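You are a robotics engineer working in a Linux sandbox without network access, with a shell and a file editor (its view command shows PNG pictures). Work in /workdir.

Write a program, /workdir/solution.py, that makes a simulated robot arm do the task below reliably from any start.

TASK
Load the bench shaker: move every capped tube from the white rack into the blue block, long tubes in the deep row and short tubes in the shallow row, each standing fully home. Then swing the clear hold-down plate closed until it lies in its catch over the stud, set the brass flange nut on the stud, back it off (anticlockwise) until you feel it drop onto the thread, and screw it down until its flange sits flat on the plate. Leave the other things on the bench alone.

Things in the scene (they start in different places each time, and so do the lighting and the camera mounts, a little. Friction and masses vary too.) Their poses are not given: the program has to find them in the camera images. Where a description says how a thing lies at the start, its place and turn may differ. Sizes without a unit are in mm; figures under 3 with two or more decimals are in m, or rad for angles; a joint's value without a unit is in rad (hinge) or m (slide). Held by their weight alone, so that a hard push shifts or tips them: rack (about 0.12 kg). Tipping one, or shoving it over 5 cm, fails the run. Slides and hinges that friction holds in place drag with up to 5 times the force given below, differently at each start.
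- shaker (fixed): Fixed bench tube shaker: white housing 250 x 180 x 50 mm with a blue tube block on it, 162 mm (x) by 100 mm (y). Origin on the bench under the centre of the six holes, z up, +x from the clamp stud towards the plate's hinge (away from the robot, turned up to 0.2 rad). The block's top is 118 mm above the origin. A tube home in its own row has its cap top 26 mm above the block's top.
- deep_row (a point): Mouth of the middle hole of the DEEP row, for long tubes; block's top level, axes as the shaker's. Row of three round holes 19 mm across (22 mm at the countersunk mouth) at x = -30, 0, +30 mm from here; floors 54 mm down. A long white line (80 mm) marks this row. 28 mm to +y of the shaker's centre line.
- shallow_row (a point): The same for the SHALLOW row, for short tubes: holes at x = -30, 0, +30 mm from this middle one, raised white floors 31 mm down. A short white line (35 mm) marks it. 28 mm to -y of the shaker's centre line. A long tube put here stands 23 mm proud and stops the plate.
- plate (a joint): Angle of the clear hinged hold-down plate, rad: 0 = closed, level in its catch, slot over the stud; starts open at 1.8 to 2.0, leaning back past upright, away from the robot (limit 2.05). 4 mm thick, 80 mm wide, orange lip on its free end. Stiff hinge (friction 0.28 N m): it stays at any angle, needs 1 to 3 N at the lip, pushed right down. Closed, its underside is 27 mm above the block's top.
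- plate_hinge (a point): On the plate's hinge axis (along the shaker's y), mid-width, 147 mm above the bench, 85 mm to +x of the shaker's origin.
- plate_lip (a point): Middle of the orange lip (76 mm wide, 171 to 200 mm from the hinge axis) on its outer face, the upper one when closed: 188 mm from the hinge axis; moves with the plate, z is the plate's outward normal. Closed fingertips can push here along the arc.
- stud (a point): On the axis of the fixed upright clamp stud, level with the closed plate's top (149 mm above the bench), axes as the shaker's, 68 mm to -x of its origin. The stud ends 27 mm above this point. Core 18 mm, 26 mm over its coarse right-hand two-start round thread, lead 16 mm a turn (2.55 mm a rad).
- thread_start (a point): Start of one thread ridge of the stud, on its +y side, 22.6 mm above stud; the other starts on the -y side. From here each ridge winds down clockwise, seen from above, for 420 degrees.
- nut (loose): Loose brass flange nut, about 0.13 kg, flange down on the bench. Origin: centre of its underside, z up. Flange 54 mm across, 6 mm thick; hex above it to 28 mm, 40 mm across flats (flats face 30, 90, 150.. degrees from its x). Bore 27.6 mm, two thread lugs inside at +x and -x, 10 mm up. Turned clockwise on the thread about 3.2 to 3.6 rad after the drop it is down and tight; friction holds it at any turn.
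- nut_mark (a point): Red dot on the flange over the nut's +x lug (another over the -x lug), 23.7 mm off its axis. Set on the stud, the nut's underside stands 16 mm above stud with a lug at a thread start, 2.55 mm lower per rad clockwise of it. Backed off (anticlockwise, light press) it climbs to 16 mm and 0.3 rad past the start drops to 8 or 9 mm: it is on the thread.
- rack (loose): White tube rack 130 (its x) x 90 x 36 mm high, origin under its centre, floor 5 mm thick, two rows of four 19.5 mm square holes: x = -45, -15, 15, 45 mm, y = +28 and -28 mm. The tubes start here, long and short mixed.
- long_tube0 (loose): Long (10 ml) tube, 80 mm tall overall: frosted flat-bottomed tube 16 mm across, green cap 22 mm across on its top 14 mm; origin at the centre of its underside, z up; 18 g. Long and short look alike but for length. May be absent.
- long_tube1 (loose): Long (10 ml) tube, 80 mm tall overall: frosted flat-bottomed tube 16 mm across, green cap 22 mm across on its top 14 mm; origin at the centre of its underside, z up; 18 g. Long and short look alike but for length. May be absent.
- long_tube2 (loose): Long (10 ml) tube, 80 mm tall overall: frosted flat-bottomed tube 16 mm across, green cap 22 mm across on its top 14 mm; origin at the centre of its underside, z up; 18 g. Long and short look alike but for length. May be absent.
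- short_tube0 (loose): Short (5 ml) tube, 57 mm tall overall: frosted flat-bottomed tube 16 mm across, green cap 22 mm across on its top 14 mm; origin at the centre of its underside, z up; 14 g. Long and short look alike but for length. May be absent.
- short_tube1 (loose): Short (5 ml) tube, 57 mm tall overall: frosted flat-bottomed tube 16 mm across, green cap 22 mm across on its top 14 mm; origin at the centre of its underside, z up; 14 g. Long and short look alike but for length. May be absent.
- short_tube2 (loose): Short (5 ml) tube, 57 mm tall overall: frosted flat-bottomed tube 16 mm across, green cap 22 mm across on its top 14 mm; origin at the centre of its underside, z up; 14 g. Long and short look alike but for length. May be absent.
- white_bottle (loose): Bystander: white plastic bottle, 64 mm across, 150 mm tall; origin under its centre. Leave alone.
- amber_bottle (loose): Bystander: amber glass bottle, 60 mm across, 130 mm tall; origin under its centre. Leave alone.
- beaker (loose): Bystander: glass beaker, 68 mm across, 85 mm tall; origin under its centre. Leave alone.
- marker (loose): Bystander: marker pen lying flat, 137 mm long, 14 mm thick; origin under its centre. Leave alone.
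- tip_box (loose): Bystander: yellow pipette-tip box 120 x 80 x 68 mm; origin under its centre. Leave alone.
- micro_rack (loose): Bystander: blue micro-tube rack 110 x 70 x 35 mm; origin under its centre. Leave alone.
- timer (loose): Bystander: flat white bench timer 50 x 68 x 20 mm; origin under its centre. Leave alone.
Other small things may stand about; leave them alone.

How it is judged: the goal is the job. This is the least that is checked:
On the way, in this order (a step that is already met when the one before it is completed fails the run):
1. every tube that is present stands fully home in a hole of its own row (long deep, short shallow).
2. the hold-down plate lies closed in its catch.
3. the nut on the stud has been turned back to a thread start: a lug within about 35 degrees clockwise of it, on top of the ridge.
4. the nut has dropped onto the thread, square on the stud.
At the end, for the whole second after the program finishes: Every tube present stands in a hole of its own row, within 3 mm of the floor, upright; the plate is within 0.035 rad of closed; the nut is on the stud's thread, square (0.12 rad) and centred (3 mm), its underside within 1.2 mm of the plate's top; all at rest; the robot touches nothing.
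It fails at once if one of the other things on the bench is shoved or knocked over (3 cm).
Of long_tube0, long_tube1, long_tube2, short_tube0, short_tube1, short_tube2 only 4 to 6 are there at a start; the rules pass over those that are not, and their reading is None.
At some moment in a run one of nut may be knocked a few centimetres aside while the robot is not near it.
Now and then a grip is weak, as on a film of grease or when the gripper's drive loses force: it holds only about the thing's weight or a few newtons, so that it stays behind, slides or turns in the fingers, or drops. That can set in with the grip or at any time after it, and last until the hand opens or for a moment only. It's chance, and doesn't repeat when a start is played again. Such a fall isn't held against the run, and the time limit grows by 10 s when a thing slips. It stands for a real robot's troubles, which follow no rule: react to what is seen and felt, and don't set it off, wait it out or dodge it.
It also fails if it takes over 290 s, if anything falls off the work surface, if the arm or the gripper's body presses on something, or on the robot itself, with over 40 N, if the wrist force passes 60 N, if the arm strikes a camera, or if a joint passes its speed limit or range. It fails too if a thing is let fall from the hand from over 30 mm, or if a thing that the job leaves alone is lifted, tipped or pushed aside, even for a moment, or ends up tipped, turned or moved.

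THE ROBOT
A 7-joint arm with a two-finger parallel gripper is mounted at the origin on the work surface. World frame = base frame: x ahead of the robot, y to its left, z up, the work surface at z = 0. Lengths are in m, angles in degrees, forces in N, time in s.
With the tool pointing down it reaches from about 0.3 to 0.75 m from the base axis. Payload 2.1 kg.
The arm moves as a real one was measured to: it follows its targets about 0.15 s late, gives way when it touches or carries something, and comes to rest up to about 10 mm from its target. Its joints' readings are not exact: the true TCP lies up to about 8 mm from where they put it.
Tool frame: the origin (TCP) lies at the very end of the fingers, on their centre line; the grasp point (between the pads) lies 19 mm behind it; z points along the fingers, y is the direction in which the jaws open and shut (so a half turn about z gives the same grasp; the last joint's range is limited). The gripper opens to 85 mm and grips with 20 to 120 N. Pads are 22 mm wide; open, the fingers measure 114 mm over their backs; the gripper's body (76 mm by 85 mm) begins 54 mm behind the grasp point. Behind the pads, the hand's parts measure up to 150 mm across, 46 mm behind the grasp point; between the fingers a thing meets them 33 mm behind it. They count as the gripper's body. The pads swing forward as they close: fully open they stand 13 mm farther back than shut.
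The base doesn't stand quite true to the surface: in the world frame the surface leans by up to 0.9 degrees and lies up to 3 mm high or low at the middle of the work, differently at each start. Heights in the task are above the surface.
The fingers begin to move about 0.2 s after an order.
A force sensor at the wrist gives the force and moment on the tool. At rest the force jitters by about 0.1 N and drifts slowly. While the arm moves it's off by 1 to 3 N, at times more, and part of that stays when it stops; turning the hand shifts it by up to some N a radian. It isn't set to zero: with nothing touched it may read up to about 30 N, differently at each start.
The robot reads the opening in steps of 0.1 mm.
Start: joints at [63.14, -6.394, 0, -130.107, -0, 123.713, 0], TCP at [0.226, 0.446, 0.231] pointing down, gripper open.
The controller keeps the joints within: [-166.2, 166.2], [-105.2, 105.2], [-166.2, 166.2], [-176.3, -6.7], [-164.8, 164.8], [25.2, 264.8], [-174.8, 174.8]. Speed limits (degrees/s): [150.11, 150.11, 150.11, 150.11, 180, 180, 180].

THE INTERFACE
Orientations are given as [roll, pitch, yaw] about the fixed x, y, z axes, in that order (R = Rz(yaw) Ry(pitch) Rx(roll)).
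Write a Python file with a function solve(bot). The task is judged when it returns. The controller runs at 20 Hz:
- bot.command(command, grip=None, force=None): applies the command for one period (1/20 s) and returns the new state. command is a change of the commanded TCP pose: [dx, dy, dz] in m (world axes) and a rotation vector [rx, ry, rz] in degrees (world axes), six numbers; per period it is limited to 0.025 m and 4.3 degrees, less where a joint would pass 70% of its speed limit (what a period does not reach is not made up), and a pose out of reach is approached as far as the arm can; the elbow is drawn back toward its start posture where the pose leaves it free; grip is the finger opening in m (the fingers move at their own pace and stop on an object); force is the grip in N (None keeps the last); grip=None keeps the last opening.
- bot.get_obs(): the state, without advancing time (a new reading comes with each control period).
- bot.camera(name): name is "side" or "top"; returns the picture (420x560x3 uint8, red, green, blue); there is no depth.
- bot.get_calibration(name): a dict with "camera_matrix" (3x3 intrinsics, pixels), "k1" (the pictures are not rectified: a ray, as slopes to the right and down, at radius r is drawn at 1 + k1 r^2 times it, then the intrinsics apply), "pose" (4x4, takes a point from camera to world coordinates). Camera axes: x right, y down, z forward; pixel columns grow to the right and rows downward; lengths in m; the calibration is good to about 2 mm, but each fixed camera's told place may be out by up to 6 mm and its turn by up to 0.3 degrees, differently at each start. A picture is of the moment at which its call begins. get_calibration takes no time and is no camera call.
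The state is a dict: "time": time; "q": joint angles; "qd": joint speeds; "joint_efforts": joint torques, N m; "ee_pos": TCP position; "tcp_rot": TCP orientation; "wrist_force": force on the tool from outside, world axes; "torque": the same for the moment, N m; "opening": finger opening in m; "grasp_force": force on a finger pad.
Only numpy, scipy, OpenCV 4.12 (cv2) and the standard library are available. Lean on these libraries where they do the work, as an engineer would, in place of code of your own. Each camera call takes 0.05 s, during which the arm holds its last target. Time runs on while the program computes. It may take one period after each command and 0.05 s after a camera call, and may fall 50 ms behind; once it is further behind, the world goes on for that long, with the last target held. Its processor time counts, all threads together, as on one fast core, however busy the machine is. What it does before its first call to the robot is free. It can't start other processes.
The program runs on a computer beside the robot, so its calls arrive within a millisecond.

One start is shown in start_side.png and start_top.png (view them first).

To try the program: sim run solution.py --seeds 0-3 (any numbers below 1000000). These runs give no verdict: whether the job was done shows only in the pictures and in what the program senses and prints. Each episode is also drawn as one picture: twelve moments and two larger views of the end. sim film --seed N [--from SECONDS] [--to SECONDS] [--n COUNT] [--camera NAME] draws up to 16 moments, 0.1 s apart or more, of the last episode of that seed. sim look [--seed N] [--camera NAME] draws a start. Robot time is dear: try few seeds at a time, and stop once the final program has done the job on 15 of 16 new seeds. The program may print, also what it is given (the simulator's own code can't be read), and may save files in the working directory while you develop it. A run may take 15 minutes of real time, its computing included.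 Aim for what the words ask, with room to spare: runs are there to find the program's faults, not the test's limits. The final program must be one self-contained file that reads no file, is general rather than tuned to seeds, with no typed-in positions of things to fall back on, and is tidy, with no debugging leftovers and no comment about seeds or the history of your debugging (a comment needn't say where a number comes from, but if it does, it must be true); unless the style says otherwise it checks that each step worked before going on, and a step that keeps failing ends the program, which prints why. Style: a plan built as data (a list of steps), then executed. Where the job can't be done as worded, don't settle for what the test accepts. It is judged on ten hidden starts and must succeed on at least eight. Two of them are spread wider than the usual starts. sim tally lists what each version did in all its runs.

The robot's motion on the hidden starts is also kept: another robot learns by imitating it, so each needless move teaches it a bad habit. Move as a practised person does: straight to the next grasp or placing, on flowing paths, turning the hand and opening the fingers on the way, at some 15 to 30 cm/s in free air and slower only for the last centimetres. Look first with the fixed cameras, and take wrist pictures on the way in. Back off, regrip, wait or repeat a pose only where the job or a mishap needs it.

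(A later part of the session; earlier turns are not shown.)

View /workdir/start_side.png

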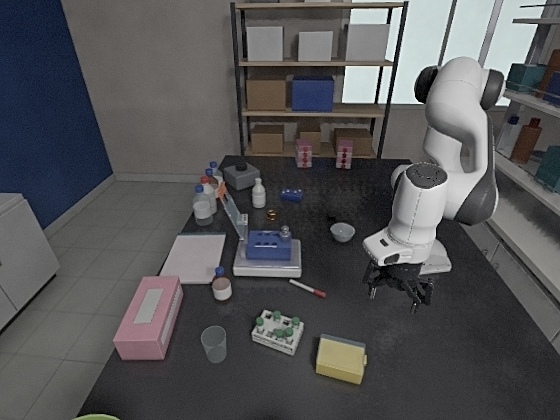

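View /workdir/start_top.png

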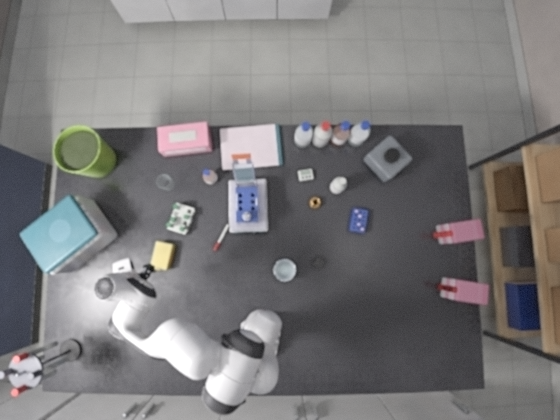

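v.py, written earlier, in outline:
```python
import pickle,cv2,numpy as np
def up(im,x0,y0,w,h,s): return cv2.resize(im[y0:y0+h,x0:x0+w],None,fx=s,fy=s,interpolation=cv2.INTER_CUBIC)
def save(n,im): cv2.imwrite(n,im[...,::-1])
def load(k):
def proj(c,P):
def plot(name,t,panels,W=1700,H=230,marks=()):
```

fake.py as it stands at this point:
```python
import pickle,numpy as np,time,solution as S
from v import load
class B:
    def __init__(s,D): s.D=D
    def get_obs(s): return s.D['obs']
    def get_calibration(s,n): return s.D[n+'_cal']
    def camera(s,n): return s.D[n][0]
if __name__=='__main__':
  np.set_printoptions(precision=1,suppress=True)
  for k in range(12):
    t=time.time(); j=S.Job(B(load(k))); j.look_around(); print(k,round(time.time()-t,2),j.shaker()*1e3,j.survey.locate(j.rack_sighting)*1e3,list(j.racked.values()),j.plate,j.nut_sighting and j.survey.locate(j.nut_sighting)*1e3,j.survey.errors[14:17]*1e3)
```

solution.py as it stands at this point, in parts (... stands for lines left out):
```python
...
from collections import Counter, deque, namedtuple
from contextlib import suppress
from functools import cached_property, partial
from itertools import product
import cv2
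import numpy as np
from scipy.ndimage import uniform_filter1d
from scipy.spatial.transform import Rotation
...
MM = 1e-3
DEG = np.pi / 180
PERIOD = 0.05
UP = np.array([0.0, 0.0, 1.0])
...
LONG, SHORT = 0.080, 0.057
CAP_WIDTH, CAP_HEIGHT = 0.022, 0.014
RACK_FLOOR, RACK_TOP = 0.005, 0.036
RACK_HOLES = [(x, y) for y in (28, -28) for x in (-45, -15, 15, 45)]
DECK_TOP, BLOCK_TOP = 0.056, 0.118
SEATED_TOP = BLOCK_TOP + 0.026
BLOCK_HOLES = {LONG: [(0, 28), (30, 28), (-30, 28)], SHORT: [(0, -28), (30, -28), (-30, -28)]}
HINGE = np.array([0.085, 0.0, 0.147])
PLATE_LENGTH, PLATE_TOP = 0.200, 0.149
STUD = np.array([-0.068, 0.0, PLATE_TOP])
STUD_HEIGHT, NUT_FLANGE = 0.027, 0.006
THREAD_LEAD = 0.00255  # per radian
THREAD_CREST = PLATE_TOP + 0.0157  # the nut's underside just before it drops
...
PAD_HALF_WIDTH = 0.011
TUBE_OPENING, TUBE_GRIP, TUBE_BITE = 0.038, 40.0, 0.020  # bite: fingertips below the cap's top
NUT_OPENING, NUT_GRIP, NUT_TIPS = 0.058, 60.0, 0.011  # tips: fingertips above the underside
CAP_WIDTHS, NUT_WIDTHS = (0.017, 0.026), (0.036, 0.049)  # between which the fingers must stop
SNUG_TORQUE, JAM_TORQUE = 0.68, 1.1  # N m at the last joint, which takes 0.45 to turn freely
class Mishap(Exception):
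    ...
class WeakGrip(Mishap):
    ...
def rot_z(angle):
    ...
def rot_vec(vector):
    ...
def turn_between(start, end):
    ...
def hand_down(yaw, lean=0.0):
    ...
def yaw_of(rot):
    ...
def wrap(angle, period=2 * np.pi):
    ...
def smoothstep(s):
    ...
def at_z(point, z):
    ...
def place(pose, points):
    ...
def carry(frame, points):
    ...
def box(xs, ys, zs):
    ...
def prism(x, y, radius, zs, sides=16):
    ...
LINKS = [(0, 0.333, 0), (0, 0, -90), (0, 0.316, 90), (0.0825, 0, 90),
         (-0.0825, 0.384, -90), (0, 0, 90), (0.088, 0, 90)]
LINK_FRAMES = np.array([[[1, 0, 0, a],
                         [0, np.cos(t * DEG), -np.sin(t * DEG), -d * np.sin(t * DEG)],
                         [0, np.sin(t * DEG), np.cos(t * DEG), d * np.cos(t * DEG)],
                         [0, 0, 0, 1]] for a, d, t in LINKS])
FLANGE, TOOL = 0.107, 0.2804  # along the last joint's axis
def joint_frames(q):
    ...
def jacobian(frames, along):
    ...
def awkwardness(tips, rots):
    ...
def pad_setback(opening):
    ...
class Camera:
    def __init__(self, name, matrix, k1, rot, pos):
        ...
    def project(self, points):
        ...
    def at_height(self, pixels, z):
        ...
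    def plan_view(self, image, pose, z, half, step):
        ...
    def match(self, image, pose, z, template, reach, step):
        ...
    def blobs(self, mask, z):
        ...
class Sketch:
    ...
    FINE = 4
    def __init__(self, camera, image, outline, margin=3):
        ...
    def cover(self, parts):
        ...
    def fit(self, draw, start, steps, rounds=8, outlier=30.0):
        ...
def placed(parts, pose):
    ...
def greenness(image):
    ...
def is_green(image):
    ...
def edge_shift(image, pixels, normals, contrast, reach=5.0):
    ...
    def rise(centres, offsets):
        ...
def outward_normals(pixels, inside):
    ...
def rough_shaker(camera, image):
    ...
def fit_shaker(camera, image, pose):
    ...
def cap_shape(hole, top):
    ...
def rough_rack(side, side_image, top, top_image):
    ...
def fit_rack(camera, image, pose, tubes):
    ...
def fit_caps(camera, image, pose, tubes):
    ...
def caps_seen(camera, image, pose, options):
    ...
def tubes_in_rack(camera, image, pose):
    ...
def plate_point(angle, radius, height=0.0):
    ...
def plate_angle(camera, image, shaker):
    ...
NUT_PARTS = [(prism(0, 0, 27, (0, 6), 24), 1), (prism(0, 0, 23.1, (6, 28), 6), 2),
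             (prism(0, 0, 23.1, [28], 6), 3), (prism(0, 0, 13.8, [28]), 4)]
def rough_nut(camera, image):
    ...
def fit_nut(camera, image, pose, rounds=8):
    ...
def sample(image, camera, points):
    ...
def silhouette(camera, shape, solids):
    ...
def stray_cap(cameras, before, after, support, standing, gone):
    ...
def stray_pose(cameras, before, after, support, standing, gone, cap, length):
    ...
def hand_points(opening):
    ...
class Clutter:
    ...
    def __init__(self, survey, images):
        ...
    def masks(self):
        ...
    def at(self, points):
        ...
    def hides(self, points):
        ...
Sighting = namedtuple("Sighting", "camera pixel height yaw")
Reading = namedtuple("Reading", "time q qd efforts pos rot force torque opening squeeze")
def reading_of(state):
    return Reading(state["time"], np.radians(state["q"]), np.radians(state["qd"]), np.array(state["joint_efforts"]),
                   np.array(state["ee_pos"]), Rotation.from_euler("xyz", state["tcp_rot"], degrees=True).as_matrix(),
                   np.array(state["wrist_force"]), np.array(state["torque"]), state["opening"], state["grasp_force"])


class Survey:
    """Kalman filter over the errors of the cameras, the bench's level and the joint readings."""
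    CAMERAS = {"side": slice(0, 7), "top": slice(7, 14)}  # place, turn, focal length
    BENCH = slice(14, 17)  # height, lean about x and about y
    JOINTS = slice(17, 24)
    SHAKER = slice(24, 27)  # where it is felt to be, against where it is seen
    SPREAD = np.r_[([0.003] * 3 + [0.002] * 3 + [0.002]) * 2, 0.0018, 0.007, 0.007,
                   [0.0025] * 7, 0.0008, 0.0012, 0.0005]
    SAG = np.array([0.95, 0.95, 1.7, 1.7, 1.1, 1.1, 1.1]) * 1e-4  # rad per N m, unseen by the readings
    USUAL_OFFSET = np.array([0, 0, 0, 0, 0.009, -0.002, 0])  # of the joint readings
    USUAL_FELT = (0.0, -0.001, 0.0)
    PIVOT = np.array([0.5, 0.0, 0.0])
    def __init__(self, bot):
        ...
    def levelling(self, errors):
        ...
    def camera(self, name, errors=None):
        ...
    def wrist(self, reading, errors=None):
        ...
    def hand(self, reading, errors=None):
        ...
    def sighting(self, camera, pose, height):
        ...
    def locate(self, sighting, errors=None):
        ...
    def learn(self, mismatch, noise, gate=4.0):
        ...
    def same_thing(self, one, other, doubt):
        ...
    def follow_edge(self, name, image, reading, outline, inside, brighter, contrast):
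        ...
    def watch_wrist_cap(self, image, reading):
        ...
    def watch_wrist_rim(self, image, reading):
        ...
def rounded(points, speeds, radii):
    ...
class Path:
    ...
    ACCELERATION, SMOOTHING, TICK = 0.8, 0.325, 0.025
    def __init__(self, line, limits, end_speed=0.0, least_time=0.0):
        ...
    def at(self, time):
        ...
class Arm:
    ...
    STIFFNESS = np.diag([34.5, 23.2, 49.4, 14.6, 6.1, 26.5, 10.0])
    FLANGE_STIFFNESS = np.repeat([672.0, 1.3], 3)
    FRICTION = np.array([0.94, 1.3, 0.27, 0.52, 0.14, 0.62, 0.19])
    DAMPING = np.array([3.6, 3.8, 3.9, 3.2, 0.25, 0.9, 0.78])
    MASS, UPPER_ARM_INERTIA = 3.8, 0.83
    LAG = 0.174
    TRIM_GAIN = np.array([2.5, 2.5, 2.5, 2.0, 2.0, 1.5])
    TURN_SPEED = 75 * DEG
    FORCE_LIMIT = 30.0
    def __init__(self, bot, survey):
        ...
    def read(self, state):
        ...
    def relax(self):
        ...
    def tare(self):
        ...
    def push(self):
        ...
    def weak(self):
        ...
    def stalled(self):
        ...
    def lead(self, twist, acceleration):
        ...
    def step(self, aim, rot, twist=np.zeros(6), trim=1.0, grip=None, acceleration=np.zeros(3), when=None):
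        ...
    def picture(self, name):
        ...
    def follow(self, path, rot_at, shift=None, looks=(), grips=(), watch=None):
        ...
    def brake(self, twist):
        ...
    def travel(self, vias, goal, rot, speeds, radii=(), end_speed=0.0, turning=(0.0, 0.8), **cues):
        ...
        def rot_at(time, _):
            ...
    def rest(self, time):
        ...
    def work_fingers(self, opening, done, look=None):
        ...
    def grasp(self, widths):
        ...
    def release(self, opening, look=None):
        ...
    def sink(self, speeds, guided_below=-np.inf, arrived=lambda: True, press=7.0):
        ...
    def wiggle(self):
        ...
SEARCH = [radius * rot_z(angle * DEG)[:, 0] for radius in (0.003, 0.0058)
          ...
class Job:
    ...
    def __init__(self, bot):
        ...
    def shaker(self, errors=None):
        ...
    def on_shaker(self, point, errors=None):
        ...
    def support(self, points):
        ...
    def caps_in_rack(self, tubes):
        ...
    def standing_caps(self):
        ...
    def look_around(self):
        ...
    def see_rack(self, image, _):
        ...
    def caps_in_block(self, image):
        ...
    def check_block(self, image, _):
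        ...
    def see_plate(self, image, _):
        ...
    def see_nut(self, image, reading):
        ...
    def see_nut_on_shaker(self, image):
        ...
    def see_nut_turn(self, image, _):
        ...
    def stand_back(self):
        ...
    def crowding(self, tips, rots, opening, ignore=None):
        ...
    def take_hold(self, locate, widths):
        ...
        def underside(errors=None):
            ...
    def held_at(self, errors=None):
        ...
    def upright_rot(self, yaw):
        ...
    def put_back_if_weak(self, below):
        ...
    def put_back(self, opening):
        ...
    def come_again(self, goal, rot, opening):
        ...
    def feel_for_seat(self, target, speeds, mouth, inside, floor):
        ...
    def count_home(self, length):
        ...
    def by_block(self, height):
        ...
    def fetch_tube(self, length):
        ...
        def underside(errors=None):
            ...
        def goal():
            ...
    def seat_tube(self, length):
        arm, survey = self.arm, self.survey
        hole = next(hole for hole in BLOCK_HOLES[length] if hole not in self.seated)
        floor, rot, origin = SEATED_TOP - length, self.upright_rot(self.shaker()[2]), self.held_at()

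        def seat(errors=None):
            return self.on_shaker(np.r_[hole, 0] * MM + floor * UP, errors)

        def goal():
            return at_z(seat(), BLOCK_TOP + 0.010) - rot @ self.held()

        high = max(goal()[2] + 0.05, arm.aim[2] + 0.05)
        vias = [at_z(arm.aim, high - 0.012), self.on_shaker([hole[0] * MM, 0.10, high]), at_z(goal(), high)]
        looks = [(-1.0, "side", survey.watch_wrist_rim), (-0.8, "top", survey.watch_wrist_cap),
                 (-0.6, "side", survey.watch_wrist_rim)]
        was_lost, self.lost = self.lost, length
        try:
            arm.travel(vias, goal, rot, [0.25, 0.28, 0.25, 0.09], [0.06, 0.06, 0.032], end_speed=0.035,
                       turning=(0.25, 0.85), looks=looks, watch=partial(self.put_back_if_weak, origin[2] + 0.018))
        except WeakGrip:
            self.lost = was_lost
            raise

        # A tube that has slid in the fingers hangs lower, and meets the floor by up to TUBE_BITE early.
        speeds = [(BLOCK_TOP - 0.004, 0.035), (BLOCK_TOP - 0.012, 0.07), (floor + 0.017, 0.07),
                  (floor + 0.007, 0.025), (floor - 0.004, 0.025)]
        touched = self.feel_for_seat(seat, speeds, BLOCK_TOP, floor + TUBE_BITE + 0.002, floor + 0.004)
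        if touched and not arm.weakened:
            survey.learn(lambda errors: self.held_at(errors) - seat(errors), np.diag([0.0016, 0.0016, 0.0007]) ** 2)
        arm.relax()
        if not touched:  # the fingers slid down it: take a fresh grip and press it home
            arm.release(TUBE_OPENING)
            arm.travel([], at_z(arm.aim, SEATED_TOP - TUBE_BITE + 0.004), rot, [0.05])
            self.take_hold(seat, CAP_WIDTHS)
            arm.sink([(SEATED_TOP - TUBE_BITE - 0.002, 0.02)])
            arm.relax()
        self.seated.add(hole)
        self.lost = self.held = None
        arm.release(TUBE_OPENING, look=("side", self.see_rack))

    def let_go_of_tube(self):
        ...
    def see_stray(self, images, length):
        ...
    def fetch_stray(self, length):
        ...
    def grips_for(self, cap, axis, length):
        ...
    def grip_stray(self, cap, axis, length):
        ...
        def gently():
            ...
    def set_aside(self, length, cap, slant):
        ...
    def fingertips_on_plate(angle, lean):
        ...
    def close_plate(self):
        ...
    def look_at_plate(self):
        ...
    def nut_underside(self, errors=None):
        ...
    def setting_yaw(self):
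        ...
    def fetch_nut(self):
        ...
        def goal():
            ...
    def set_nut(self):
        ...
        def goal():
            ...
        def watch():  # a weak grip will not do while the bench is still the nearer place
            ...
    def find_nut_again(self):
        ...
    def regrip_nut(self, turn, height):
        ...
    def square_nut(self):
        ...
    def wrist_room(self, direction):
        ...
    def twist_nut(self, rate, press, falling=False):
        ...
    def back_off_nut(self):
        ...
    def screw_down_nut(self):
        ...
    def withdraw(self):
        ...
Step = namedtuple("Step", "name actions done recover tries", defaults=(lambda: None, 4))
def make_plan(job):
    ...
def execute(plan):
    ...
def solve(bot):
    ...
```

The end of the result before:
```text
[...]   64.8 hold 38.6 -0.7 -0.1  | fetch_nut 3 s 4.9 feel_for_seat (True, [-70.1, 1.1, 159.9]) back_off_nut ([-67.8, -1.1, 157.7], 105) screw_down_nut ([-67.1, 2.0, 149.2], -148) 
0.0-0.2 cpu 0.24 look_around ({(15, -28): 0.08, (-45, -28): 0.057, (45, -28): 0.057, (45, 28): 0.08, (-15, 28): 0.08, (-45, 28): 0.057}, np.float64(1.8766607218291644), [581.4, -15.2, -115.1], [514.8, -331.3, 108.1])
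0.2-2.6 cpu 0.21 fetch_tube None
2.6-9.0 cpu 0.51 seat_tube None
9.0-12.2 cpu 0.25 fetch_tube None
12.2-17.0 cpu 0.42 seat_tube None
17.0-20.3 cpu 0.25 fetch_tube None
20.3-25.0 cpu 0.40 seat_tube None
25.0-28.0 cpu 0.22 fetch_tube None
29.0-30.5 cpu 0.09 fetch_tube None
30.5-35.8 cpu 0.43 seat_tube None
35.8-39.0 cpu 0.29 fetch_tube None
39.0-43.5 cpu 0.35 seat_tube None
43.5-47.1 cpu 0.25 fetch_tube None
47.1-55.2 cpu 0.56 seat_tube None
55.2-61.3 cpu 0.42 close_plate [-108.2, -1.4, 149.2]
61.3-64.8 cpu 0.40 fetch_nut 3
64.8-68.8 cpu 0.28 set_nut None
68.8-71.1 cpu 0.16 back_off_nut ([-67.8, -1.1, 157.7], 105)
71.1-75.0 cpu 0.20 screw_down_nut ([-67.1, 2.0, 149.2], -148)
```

```bash
cd /workdir && cat > t19.py <<'E'
from v import *
import glob
for f in [f'd/run{s}.pkl' for s in range(5,11)]+['d/run0.43634.pkl','d/run0.46324.pkl','d/run0.46507.pkl','d/run0.45659.pkl','d/run0.45832.pkl']:
    D=pickle.load(open(f,'rb')); L=D['L']; N=D['N']; print(f)
    t=np.array([l['time'] for l in L]); P=np.array([l['pos'] for l in L]); A=np.array([l['aim'] for l in L]); F=np.array([l['wrist_force']-l['zero'] for l in L])
    for n in N:
        if n[0]=='feel_for_seat' and n[4][1][2]<120:
            i=np.searchsorted(t,n[1]); j=np.searchsorted(t,n[2]); g=A[i]; z=P[i:j,2]-g[2]
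            k=i+np.argmax(z<-.009); m=i+np.argmax(z<-.018); w=slice(k,m); c=k+F[w,2].argmax()
            print('   %s at mouth %5.1f %5.1f  in %5.1f %5.1f  peak Fz %4.1f at dz %.1f xy %5.1f %5.1f  time %.1f'%('L' if n[4][1][1]>0 else 'S',*((P[k]-g)[:2]*1e3),*((P[m]-g)[:2]*1e3),F[c,2],(P[c]-g)[2]*1e3,*((P[c]-g)[:2]*1e3),(m-k)*.05)) if F[c,2]>2.5 else print('   ','L' if n[4][1][1]>0 else 'S','clean',np.round((P[k]-g)[:2]*1e3,1),np.round((P[m]-g)[:2]*1e3,1))
E
python3 t19.py
```

```text
d/run5.pkl
   L at mouth   1.0  -0.8  in  -0.8  -4.4  peak Fz  8.8 at dz -13.7 xy   1.6  -0.8  time 1.1
   L at mouth   0.8   0.9  in  -0.4  -0.7  peak Fz  3.3 at dz -12.4 xy   0.3   0.0  time 0.3
    S clean [ 1.  -0.6] [-0.4 -1.8]
   S at mouth   1.1  -0.2  in  -1.2   1.6  peak Fz  9.4 at dz -10.2 xy   0.8  -7.0  time 3.4
d/run6.pkl
   L at mouth   0.7   0.2  in   0.2  -2.8  peak Fz  8.4 at dz -14.7 xy   1.9  -0.1  time 1.2
    L clean [0.5 0.3] [ 0.  -0.8]
    L clean [0.6 0. ] [ 0.3 -0.8]
    S clean [0.9 0.2] [-0.  -0.2]
    S clean [ 0.8 -0. ] [-0.1 -0.1]
    S clean [0.9 1. ] [0.  0.2]
d/run7.pkl
    L clean [0.6 0.1] [ 0.1 -0.5]
   L at mouth   0.5   1.4  in  -0.2  -1.1  peak Fz  4.5 at dz -10.5 xy   0.4   1.3  time 0.3
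   S at mouth   0.4   0.7  in  -0.3  -0.8  peak Fz  4.3 at dz -11.9 xy   0.5   0.1  time 0.3
    S clean [0.4 0.4] [-0.4 -0.2]
   S at mouth   0.6   0.8  in  -1.4  -0.3  peak Fz  6.5 at dz -14.6 xy   0.8  -0.3  time 0.4
d/run8.pkl
    L clean [ 1.1 -1.1] [ 0.2 -1.3]
    L clean [0.6 0.3] [ 0.  -1.1]
    L clean [ 0.6 -1. ] [ 0.5 -1.8]
    S clean [ 1.1 -0.4] [-0.1 -1.3]
    S clean [ 0.9 -0.4] [-0.2 -1. ]
d/run9.pkl
    L clean [ 0.4 -0.6] [-0.  -0.6]
    L clean [0.3 0.5] [-0.1 -0.9]
   L at mouth   0.9  -1.1  in  -3.4  -1.3  peak Fz  6.3 at dz -12.2 xy   0.6  -1.1  time 0.8
    S clean [ 0.6 -0.3] [-0.3 -1.3]
    S clean [0.5 0. ] [-0.4 -1. ]
    S clean [ 0.5 -0.1] [-0.4 -1.5]
d/run10.pkl
   L at mouth   1.2  -0.5  in  -1.1  -3.4  peak Fz  8.3 at dz -14.0 xy   1.5  -0.8  time 1.2
    L clean [0.9 0.2] [-0.3 -0.5]
    S clean [ 0.9 -0.2] [-0.2 -0.5]
    S clean [1.  1.1] [-0.5 -1.3]
d/run0.43634.pkl
    L clean [ 0.9 -1.5] [-0.3 -1.1]
   S at mouth   0.5  -1.5  in  -3.0  -1.1  peak Fz  7.3 at dz -13.4 xy   0.7  -1.5  time 0.5
   S at mouth   0.6  -1.3  in  -1.2  -1.1  peak Fz  5.2 at dz -13.0 xy   0.2  -1.5  time 0.4
    S clean [ 0.4 -1.2] [-0.3 -0.6]
d/run0.46324.pkl
    L clean [ 0.9 -0.6] [-0.2 -1.3]
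    L clean [0.8 0.4] [-0.2 -1.2]
    S clean [ 0.8 -1.1] [-0.4 -1.5]
    S clean [ 1.1 -0.6] [-0.4 -0.5]
d/run0.46507.pkl
    L clean [ 0.5 -0.4] [ 0.3 -0.3]
    L clean [ 0.4 -0.1] [-0.  -0.4]
   L at mouth   0.3   0.6  in  -0.2   0.3  peak Fz  7.7 at dz -12.9 xy   1.7  -0.2  time 0.9
   S at mouth   0.5  -0.9  in  -0.9   2.4  peak Fz  8.6 at dz -11.7 xy   0.6  -0.7  time 1.4
    S clean [ 0.3 -0.3] [0.1 0.3]
   S at mouth   0.5  -0.1  in  -1.6   0.7  peak Fz  8.5 at dz -13.3 xy   1.2  -0.3  time 1.5
d/run0.45659.pkl
    L clean [ 0.4 -0.5] [-0.1 -0.2]
    L clean [0.5 0.5] [-0.4 -0.1]
    S clean [ 0.8 -0.1] [-0.2 -1.5]
   S at mouth   0.7   0.7  in  -1.7  -0.8  peak Fz  7.8 at dz -11.7 xy   0.9   0.7  time 0.9
d/run0.45832.pkl
    L clean [ 1.2 -0.6] [-0.1 -0.1]
    L clean [ 1.2 -0.2] [-0.3 -1.1]
   L at mouth   1.2  -1.1  in  -0.8  -0.8  peak Fz  5.7 at dz -14.2 xy   0.1  -1.2  time 0.4
   S at mouth   1.1  -0.4  in  -2.1  -0.7  peak Fz  7.8 at dz -11.0 xy   1.6  -0.6  time 1.1
   S at mouth   0.8   0.0  in  -0.7  -0.6  peak Fz  4.1 at dz -12.0 xy   0.5  -0.4  time 0.4
   S at mouth   0.8  -0.4  in  -0.4   2.5  peak Fz  8.1 at dz -10.6 xy   0.7  -0.5  time 3.8
```

```bash
cd /workdir && python3 - <<'E'
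s=open('solution.py').read()
def rep(a,b,n=1):
    global s
    assert s.count(a)==n,(a,s.count(a)); s=s.replace(a,b)
rep("USUAL_FELT = (0.0, -0.001, 0.0)","USUAL_FELT = (-0.0006, -0.0008, 0.0)")
rep("""            survey.learn(lambda errors: self.held_at(errors) - seat(errors), np.diag([0.0016, 0.0016, 0.0007]) ** 2)
""","""            unpressed = arm.recent[0][0]  # pressing bends the arm sideways
            survey.learn(lambda errors: at_z(carry(survey.hand(unpressed, errors), self.held(errors)),
                                             self.held_at(errors)[2]) - seat(errors),
                         np.diag([0.0016, 0.0016, 0.0007]) ** 2)
""")
open('solution.py','w').write(s)
E
mkdir -p d/lk; (cat solution.py; cat <<'E'
import pickle
def solve(bot):
    d={'obs':bot.get_obs()}
    for n in ('side','top'): d[n]=[bot.camera(n)]; d[n+'_cal']=bot.get_calibration(n)
    import os; pickle.dump(d,open('d/lk/%d_%.6f.pkl'%(len(os.listdir('d/lk')),d['side_cal']['pose'][0][3]),'wb'))
E
) > e9.py; sim run e9.py --seeds 300-359 | tail -1; ls d/lk | wc -l
cat > t20.py <<'E'
from fake import *
from v import *
from solution import *
import glob
tiles=[]
for k,f in enumerate(sorted(glob.glob('d/lk/*.pkl'))):
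    d=pickle.load(open(f,'rb')); j=Job(B(d))
    try: j.look_around()
    except Mishap as m: print(k,f,'MISHAP',m); continue
    s=j.survey; rk=s.locate(j.rack_sighting); top=tubes_in_rack(s.camera('top'),j.first_images[1],rk)
    gap=(s.locate(j.shaker_sightings[0])-s.locate(j.shaker_sightings[1]))*1e3
    c=Counter(j.racked.values())
    print(k,c[LONG],c[SHORT],'top ok' if top==j.racked else 'top holes' if set(top)==set(j.racked) else 'TOP %d'%len(top),'plate',j.plate and round(j.plate,2),'sh',np.round(j.shaker()*1e3),gap.round(1),'rack',np.round(rk*1e3),'nut',j.nut_sighting and np.round(s.locate(j.nut_sighting)*1e3)[:2])
    cam=s.camera('side'); u=cam.project(at_z(rk,.04)).astype(int); a=up(d['side'][0],u[0]-32,u[1]-30,64,56,3)
    for (h,l),p in zip(j.racked.items(),j.caps_in_rack(j.racked)):
        cv2.circle(a,((cam.project(p)-u+[32.5,30.5])*3).astype(int),2,(255,0,0) if l==LONG else (0,0,255),-1)
    cv2.putText(a,str(k),(2,12),0,.4,(255,255,0)); tiles.append(a)
while len(tiles)%8: tiles.append(tiles[0]*0)
save('d/a0.png',np.vstack([np.hstack(tiles[i:i+8]) for i in range(0,len(tiles),8)]))
E
python3 t20.py
```

View /workdir/d/a0.png

```text
60 run
60
0 3 3 TOP 5 plate 1.94 sh [584.   4. -31.] [ 0.3  0.2 -2.1] rack [ 478.  294. -187.] nut [ 470. -409.]
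1 3 3 top ok plate 1.85 sh [558. -34.  51.] [ 0.4  0.5 -4.8] rack [473. 377. 515.] nut [ 541. -350.]
2 2 3 TOP 1 plate 1.83 sh [551.  18.  76.] [ -0.3   0.1 -15.9] rack [518. 401. 180.] nut [ 412. -340.]
3 3 3 top ok plate 1.91 sh [ 565.   -3. -186.] [ 0.2  1.1 15.8] rack [564. 323. 266.] nut [ 390. -434.]
4 2 3 TOP 4 plate 1.97 sh [ 560.  -36. -179.] [0.1 0.5 0.4] rack [ 507.  242. -107.] nut [ 368. -281.]
5 3 2 top ok plate 1.9 sh [570.  11. -28.] [ 0.4  0.4 -2.6] rack [ 582.  328. -507.] nut [ 502. -219.]
6 2 3 top ok plate 1.83 sh [514. -13.  27.] [0.1 0.2 7.6] rack [398. 382. 232.] nut [ 390. -418.]
7 3 1 top ok plate 1.82 sh [582. -35.  -2.] [ 0.6  0.1 -8. ] rack [ 510.  408. -324.] nut [ 496. -338.]
8 1 3 TOP 3 plate 1.84 sh [581. -21. 125.] [-0.   1.  -1.2] rack [ 467.  172. -280.] nut [ 470. -376.]
9 3 2 top ok plate 1.88 sh [ 581.   40. -154.] [0.5 0.7 4.1] rack [501. 430. 325.] nut [ 473. -373.]
10 2 2 top ok plate 1.83 sh [559. -19.  33.] [ 0.3  0.3 16.6] rack [547. 311. 299.] nut [ 480. -208.]
11 3 3 TOP 5 plate 1.94 sh [570.  16. -98.] [0.7 0.3 3.2] rack [ 462.  345. -220.] nut [ 455. -387.]
12 2 2 top ok plate 1.91 sh [497. 140.  58.] [0.5 0.2 4.3] rack [446. 400. -29.] nut [ 396. -333.]
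13 2 2 top ok plate 1.87 sh [579.  30.  57.] [  0.2   0.7 -23.7] rack [500. 389. 336.] nut [ 438. -300.]
14 3 2 top ok plate 1.94 sh [493. -64. -98.] [1.  0.4 6.2] rack [ 545.  220. -420.] nut [ 484. -388.]
15 2 2 top ok plate 1.97 sh [550. -28.  94.] [ 0.3  1.3 -2.7] rack [429. 238.  54.] nut [ 495. -302.]
16 3 2 top ok plate 1.83 sh [560.  -1.  55.] [-0.4 -0.2 -7.3] rack [413. 263. 287.] nut [ 538. -381.]
17 3 3 top ok plate 1.96 sh [583.  10. 158.] [ -0.3  -0.  -14.8] rack [444. 414. 135.] nut [ 510. -246.]
18 2 2 top ok plate 1.89 sh [547.  13. 166.] [ 0.1  0.5 -2.5] rack [498. 271. 163.] nut [ 381. -225.]
19 2 3 TOP 3 plate 1.97 sh [ 570.  -18. -132.] [ 0.8  1.3 24.6] rack [443. 402. 431.] nut [ 499. -374.]
20 3 2 top ok plate 1.96 sh [581.   3.  67.] [-0.1  1.1 -4.2] rack [572. 310. 228.] nut [ 407. -342.]
21 3 2 top ok plate 1.9 sh [555. -14. 198.] [ 0.2  1.  -5.6] rack [ 612.  265. -326.] nut [ 520. -342.]
22 3 2 TOP 4 plate 1.97 sh [ 544. -114.  -91.] [ 0.6  0.3 15.9] rack [ 401.  283. -120.] nut [ 449. -270.]
23 3 2 top ok plate 1.97 sh [586.  54. -91.] [0.2 0.4 0.9] rack [417. 373.  40.] nut [ 380. -252.]
24 3 2 top ok plate 1.96 sh [556.  -6. -82.] [0.3 0.8 1.8] rack [ 464.  340. -368.] nut [ 489. -285.]
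25 2 2 TOP 2 plate 1.96 sh [ 545.  -23. -166.] [ 0.5  0.2 21.2] rack [556. 401. 122.] nut [ 568. -300.]
26 3 3 top ok plate 2.01 sh [580.  40. 130.] [ 0.4 -0.  16.2] rack [ 613.  255. -128.] nut [ 537. -236.]
27 3 3 TOP 4 plate 1.86 sh [564.   3. -68.] [-0.   0.3 -9.9] rack [490. 238. -89.] nut [ 582. -207.]
28 2 2 top ok plate 1.83 sh [ 531.  -57. -139.] [0.7 0.2 2.7] rack [ 508.  201. -689.] nut [ 350. -312.]
29 3 3 top ok plate 1.88 sh [ 583.   -7. -171.] [ 0.9  0.4 -4.8] rack [ 560.  347. -436.] nut [ 395. -312.]
30 3 3 TOP 4 plate 1.92 sh [549.  -9. 172.] [0.3 0.2 1.3] rack [ 429.  232. -370.] nut [ 362. -434.]
31 2 2 TOP 3 plate 1.99 sh [574.  17. -20.] [-0.1  0.6  5.3] rack [ 529.  251. -435.] nut [ 537. -372.]
32 3 3 top ok plate 1.81 sh [573.  -8. -92.] [0.2 1.2 2.4] rack [506. 242.   1.] nut [ 561. -358.]
33 2 3 TOP 2 plate 1.98 sh [563. -21. 175.] [0.2 1.3 3.2] rack [394. 356. 168.] nut [ 460. -319.]
34 3 3 top holes plate 1.99 sh [566. -12.  69.] [ 0.1  0.8 -2.8] rack [494. 304. 372.] nut [ 461. -326.]
35 3 3 top ok plate 1.9 sh [ 568.   11. -148.] [0.1 1.  3.2] rack [ 561.  214. -337.] nut [ 436. -360.]
36 3 2 top ok plate None sh [569.  13. 173.] [ 0.4  1.2 -7.1] rack [443. 229.   3.] nut [ 452. -360.]
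37 3 3 top ok plate 1.87 sh [ 575.  -29. -158.] [ -0.4   0.4 -13.1] rack [515. 204. -72.] nut [ 502. -245.]
38 2 2 top ok plate 1.97 sh [570.   4. -66.] [  0.3   0.2 -23.1] rack [483. 309.  64.] nut [ 503. -311.]
39 2 2 top ok plate 1.95 sh [ 572.    4. -127.] [0.2 1.3 9.9] rack [ 551.  336. -134.] nut [ 451. -217.]
40 2 3 TOP 4 plate 1.94 sh [543. 108. -83.] [ 0.1  0.4 -9.8] rack [ 428.  375. -429.] nut [ 460. -241.]
41 2 2 top ok plate 1.97 sh [ 500.   28. -129.] [  0.5   0.7 -20.6] rack [528. 310. -56.] nut [ 479. -239.]
42 3 3 top ok plate 1.92 sh [ 545.   -4. -102.] [-0.  -0.1 -8. ] rack [ 453.  257. -583.] nut [ 455. -166.]
43 2 2 top ok plate 1.93 sh [511.  82.  50.] [ 0.5  0.6 -3.1] rack [ 391.  290. -403.] nut [ 505. -265.]
44 3 1 top ok plate 1.85 sh [568.  49.  66.] [ 0.6  0.4 23.2] rack [476. 366. 391.] nut [ 341. -303.]
45 1 3 TOP 1 plate 1.95 sh [585.   6.  69.] [  0.6   0.1 -13.5] rack [531. 237. 290.] nut [ 540. -342.]
46 2 3 top ok plate 1.82 sh [564.   8. 115.] [0.6 0.4 2.6] rack [465. 341.  22.] nut [ 393. -424.]
47 2 2 top ok plate 2.0 sh [576. -35.  95.] [0.4 0.6 8.4] rack [ 462.  328. -248.] nut [ 429. -347.]
48 3 2 TOP 4 plate 1.9 sh [561. -25. 125.] [ -0.2   0.6 -17.9] rack [ 532.  189. -517.] nut [ 372. -238.]
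49 2 3 TOP 2 plate 2.0 sh [551. -29.  86.] [-1.1 -0.2 -8.9] rack [466. 350. 229.] nut [ 559. -209.]
50 2 3 TOP 1 plate 1.97 sh [568. -23. 183.] [ 0.2  0.9 -8.8] rack [377. 384. 777.] nut [ 552. -308.]
51 3 3 top ok plate 1.89 sh [486. -96. -87.] [  1.3   0.5 -12.2] rack [395. 415. 242.] nut [ 531. -259.]
52 1 3 TOP 2 plate 1.84 sh [556. -15. 198.] [ 0.   0.4 -1.6] rack [441. 385.   4.] nut [ 498. -295.]
53 3 1 top ok plate 1.87 sh [566.  14.  71.] [ 0.2 -0.7  5.2] rack [533. 381. -27.] nut [ 503. -215.]
54 3 2 top ok plate 1.92 sh [582.  13. 112.] [-0.2 -0.3  3.7] rack [389. 316. 281.] nut [ 550. -222.]
55 2 2 top ok plate 2.0 sh [549.  -7. 155.] [ 0.8  0.7 20.4] rack [ 497.  320. -514.] nut [ 487. -221.]
56 2 2 top ok plate 1.82 sh [547.   3.  19.] [  0.4   0.7 -16.5] rack [ 583.  325. -558.] nut [ 474. -269.]
57 2 3 top ok plate 1.85 sh [493. 130. 164.] [0.1 1.4 6.5] rack [543. 383. 212.] nut [ 333. -328.]
58 2 3 top ok plate 1.84 sh [494.  49.  -4.] [ 0.   1.1 -9.4] rack [ 456.  409. -119.] nut [ 550. -302.]
59 3 2 top ok plate 1.96 sh [567.  20. -94.] [-0.2  1.3  9. ] rack [ 531.  224. -238.] nut [ 412. -298.]
```

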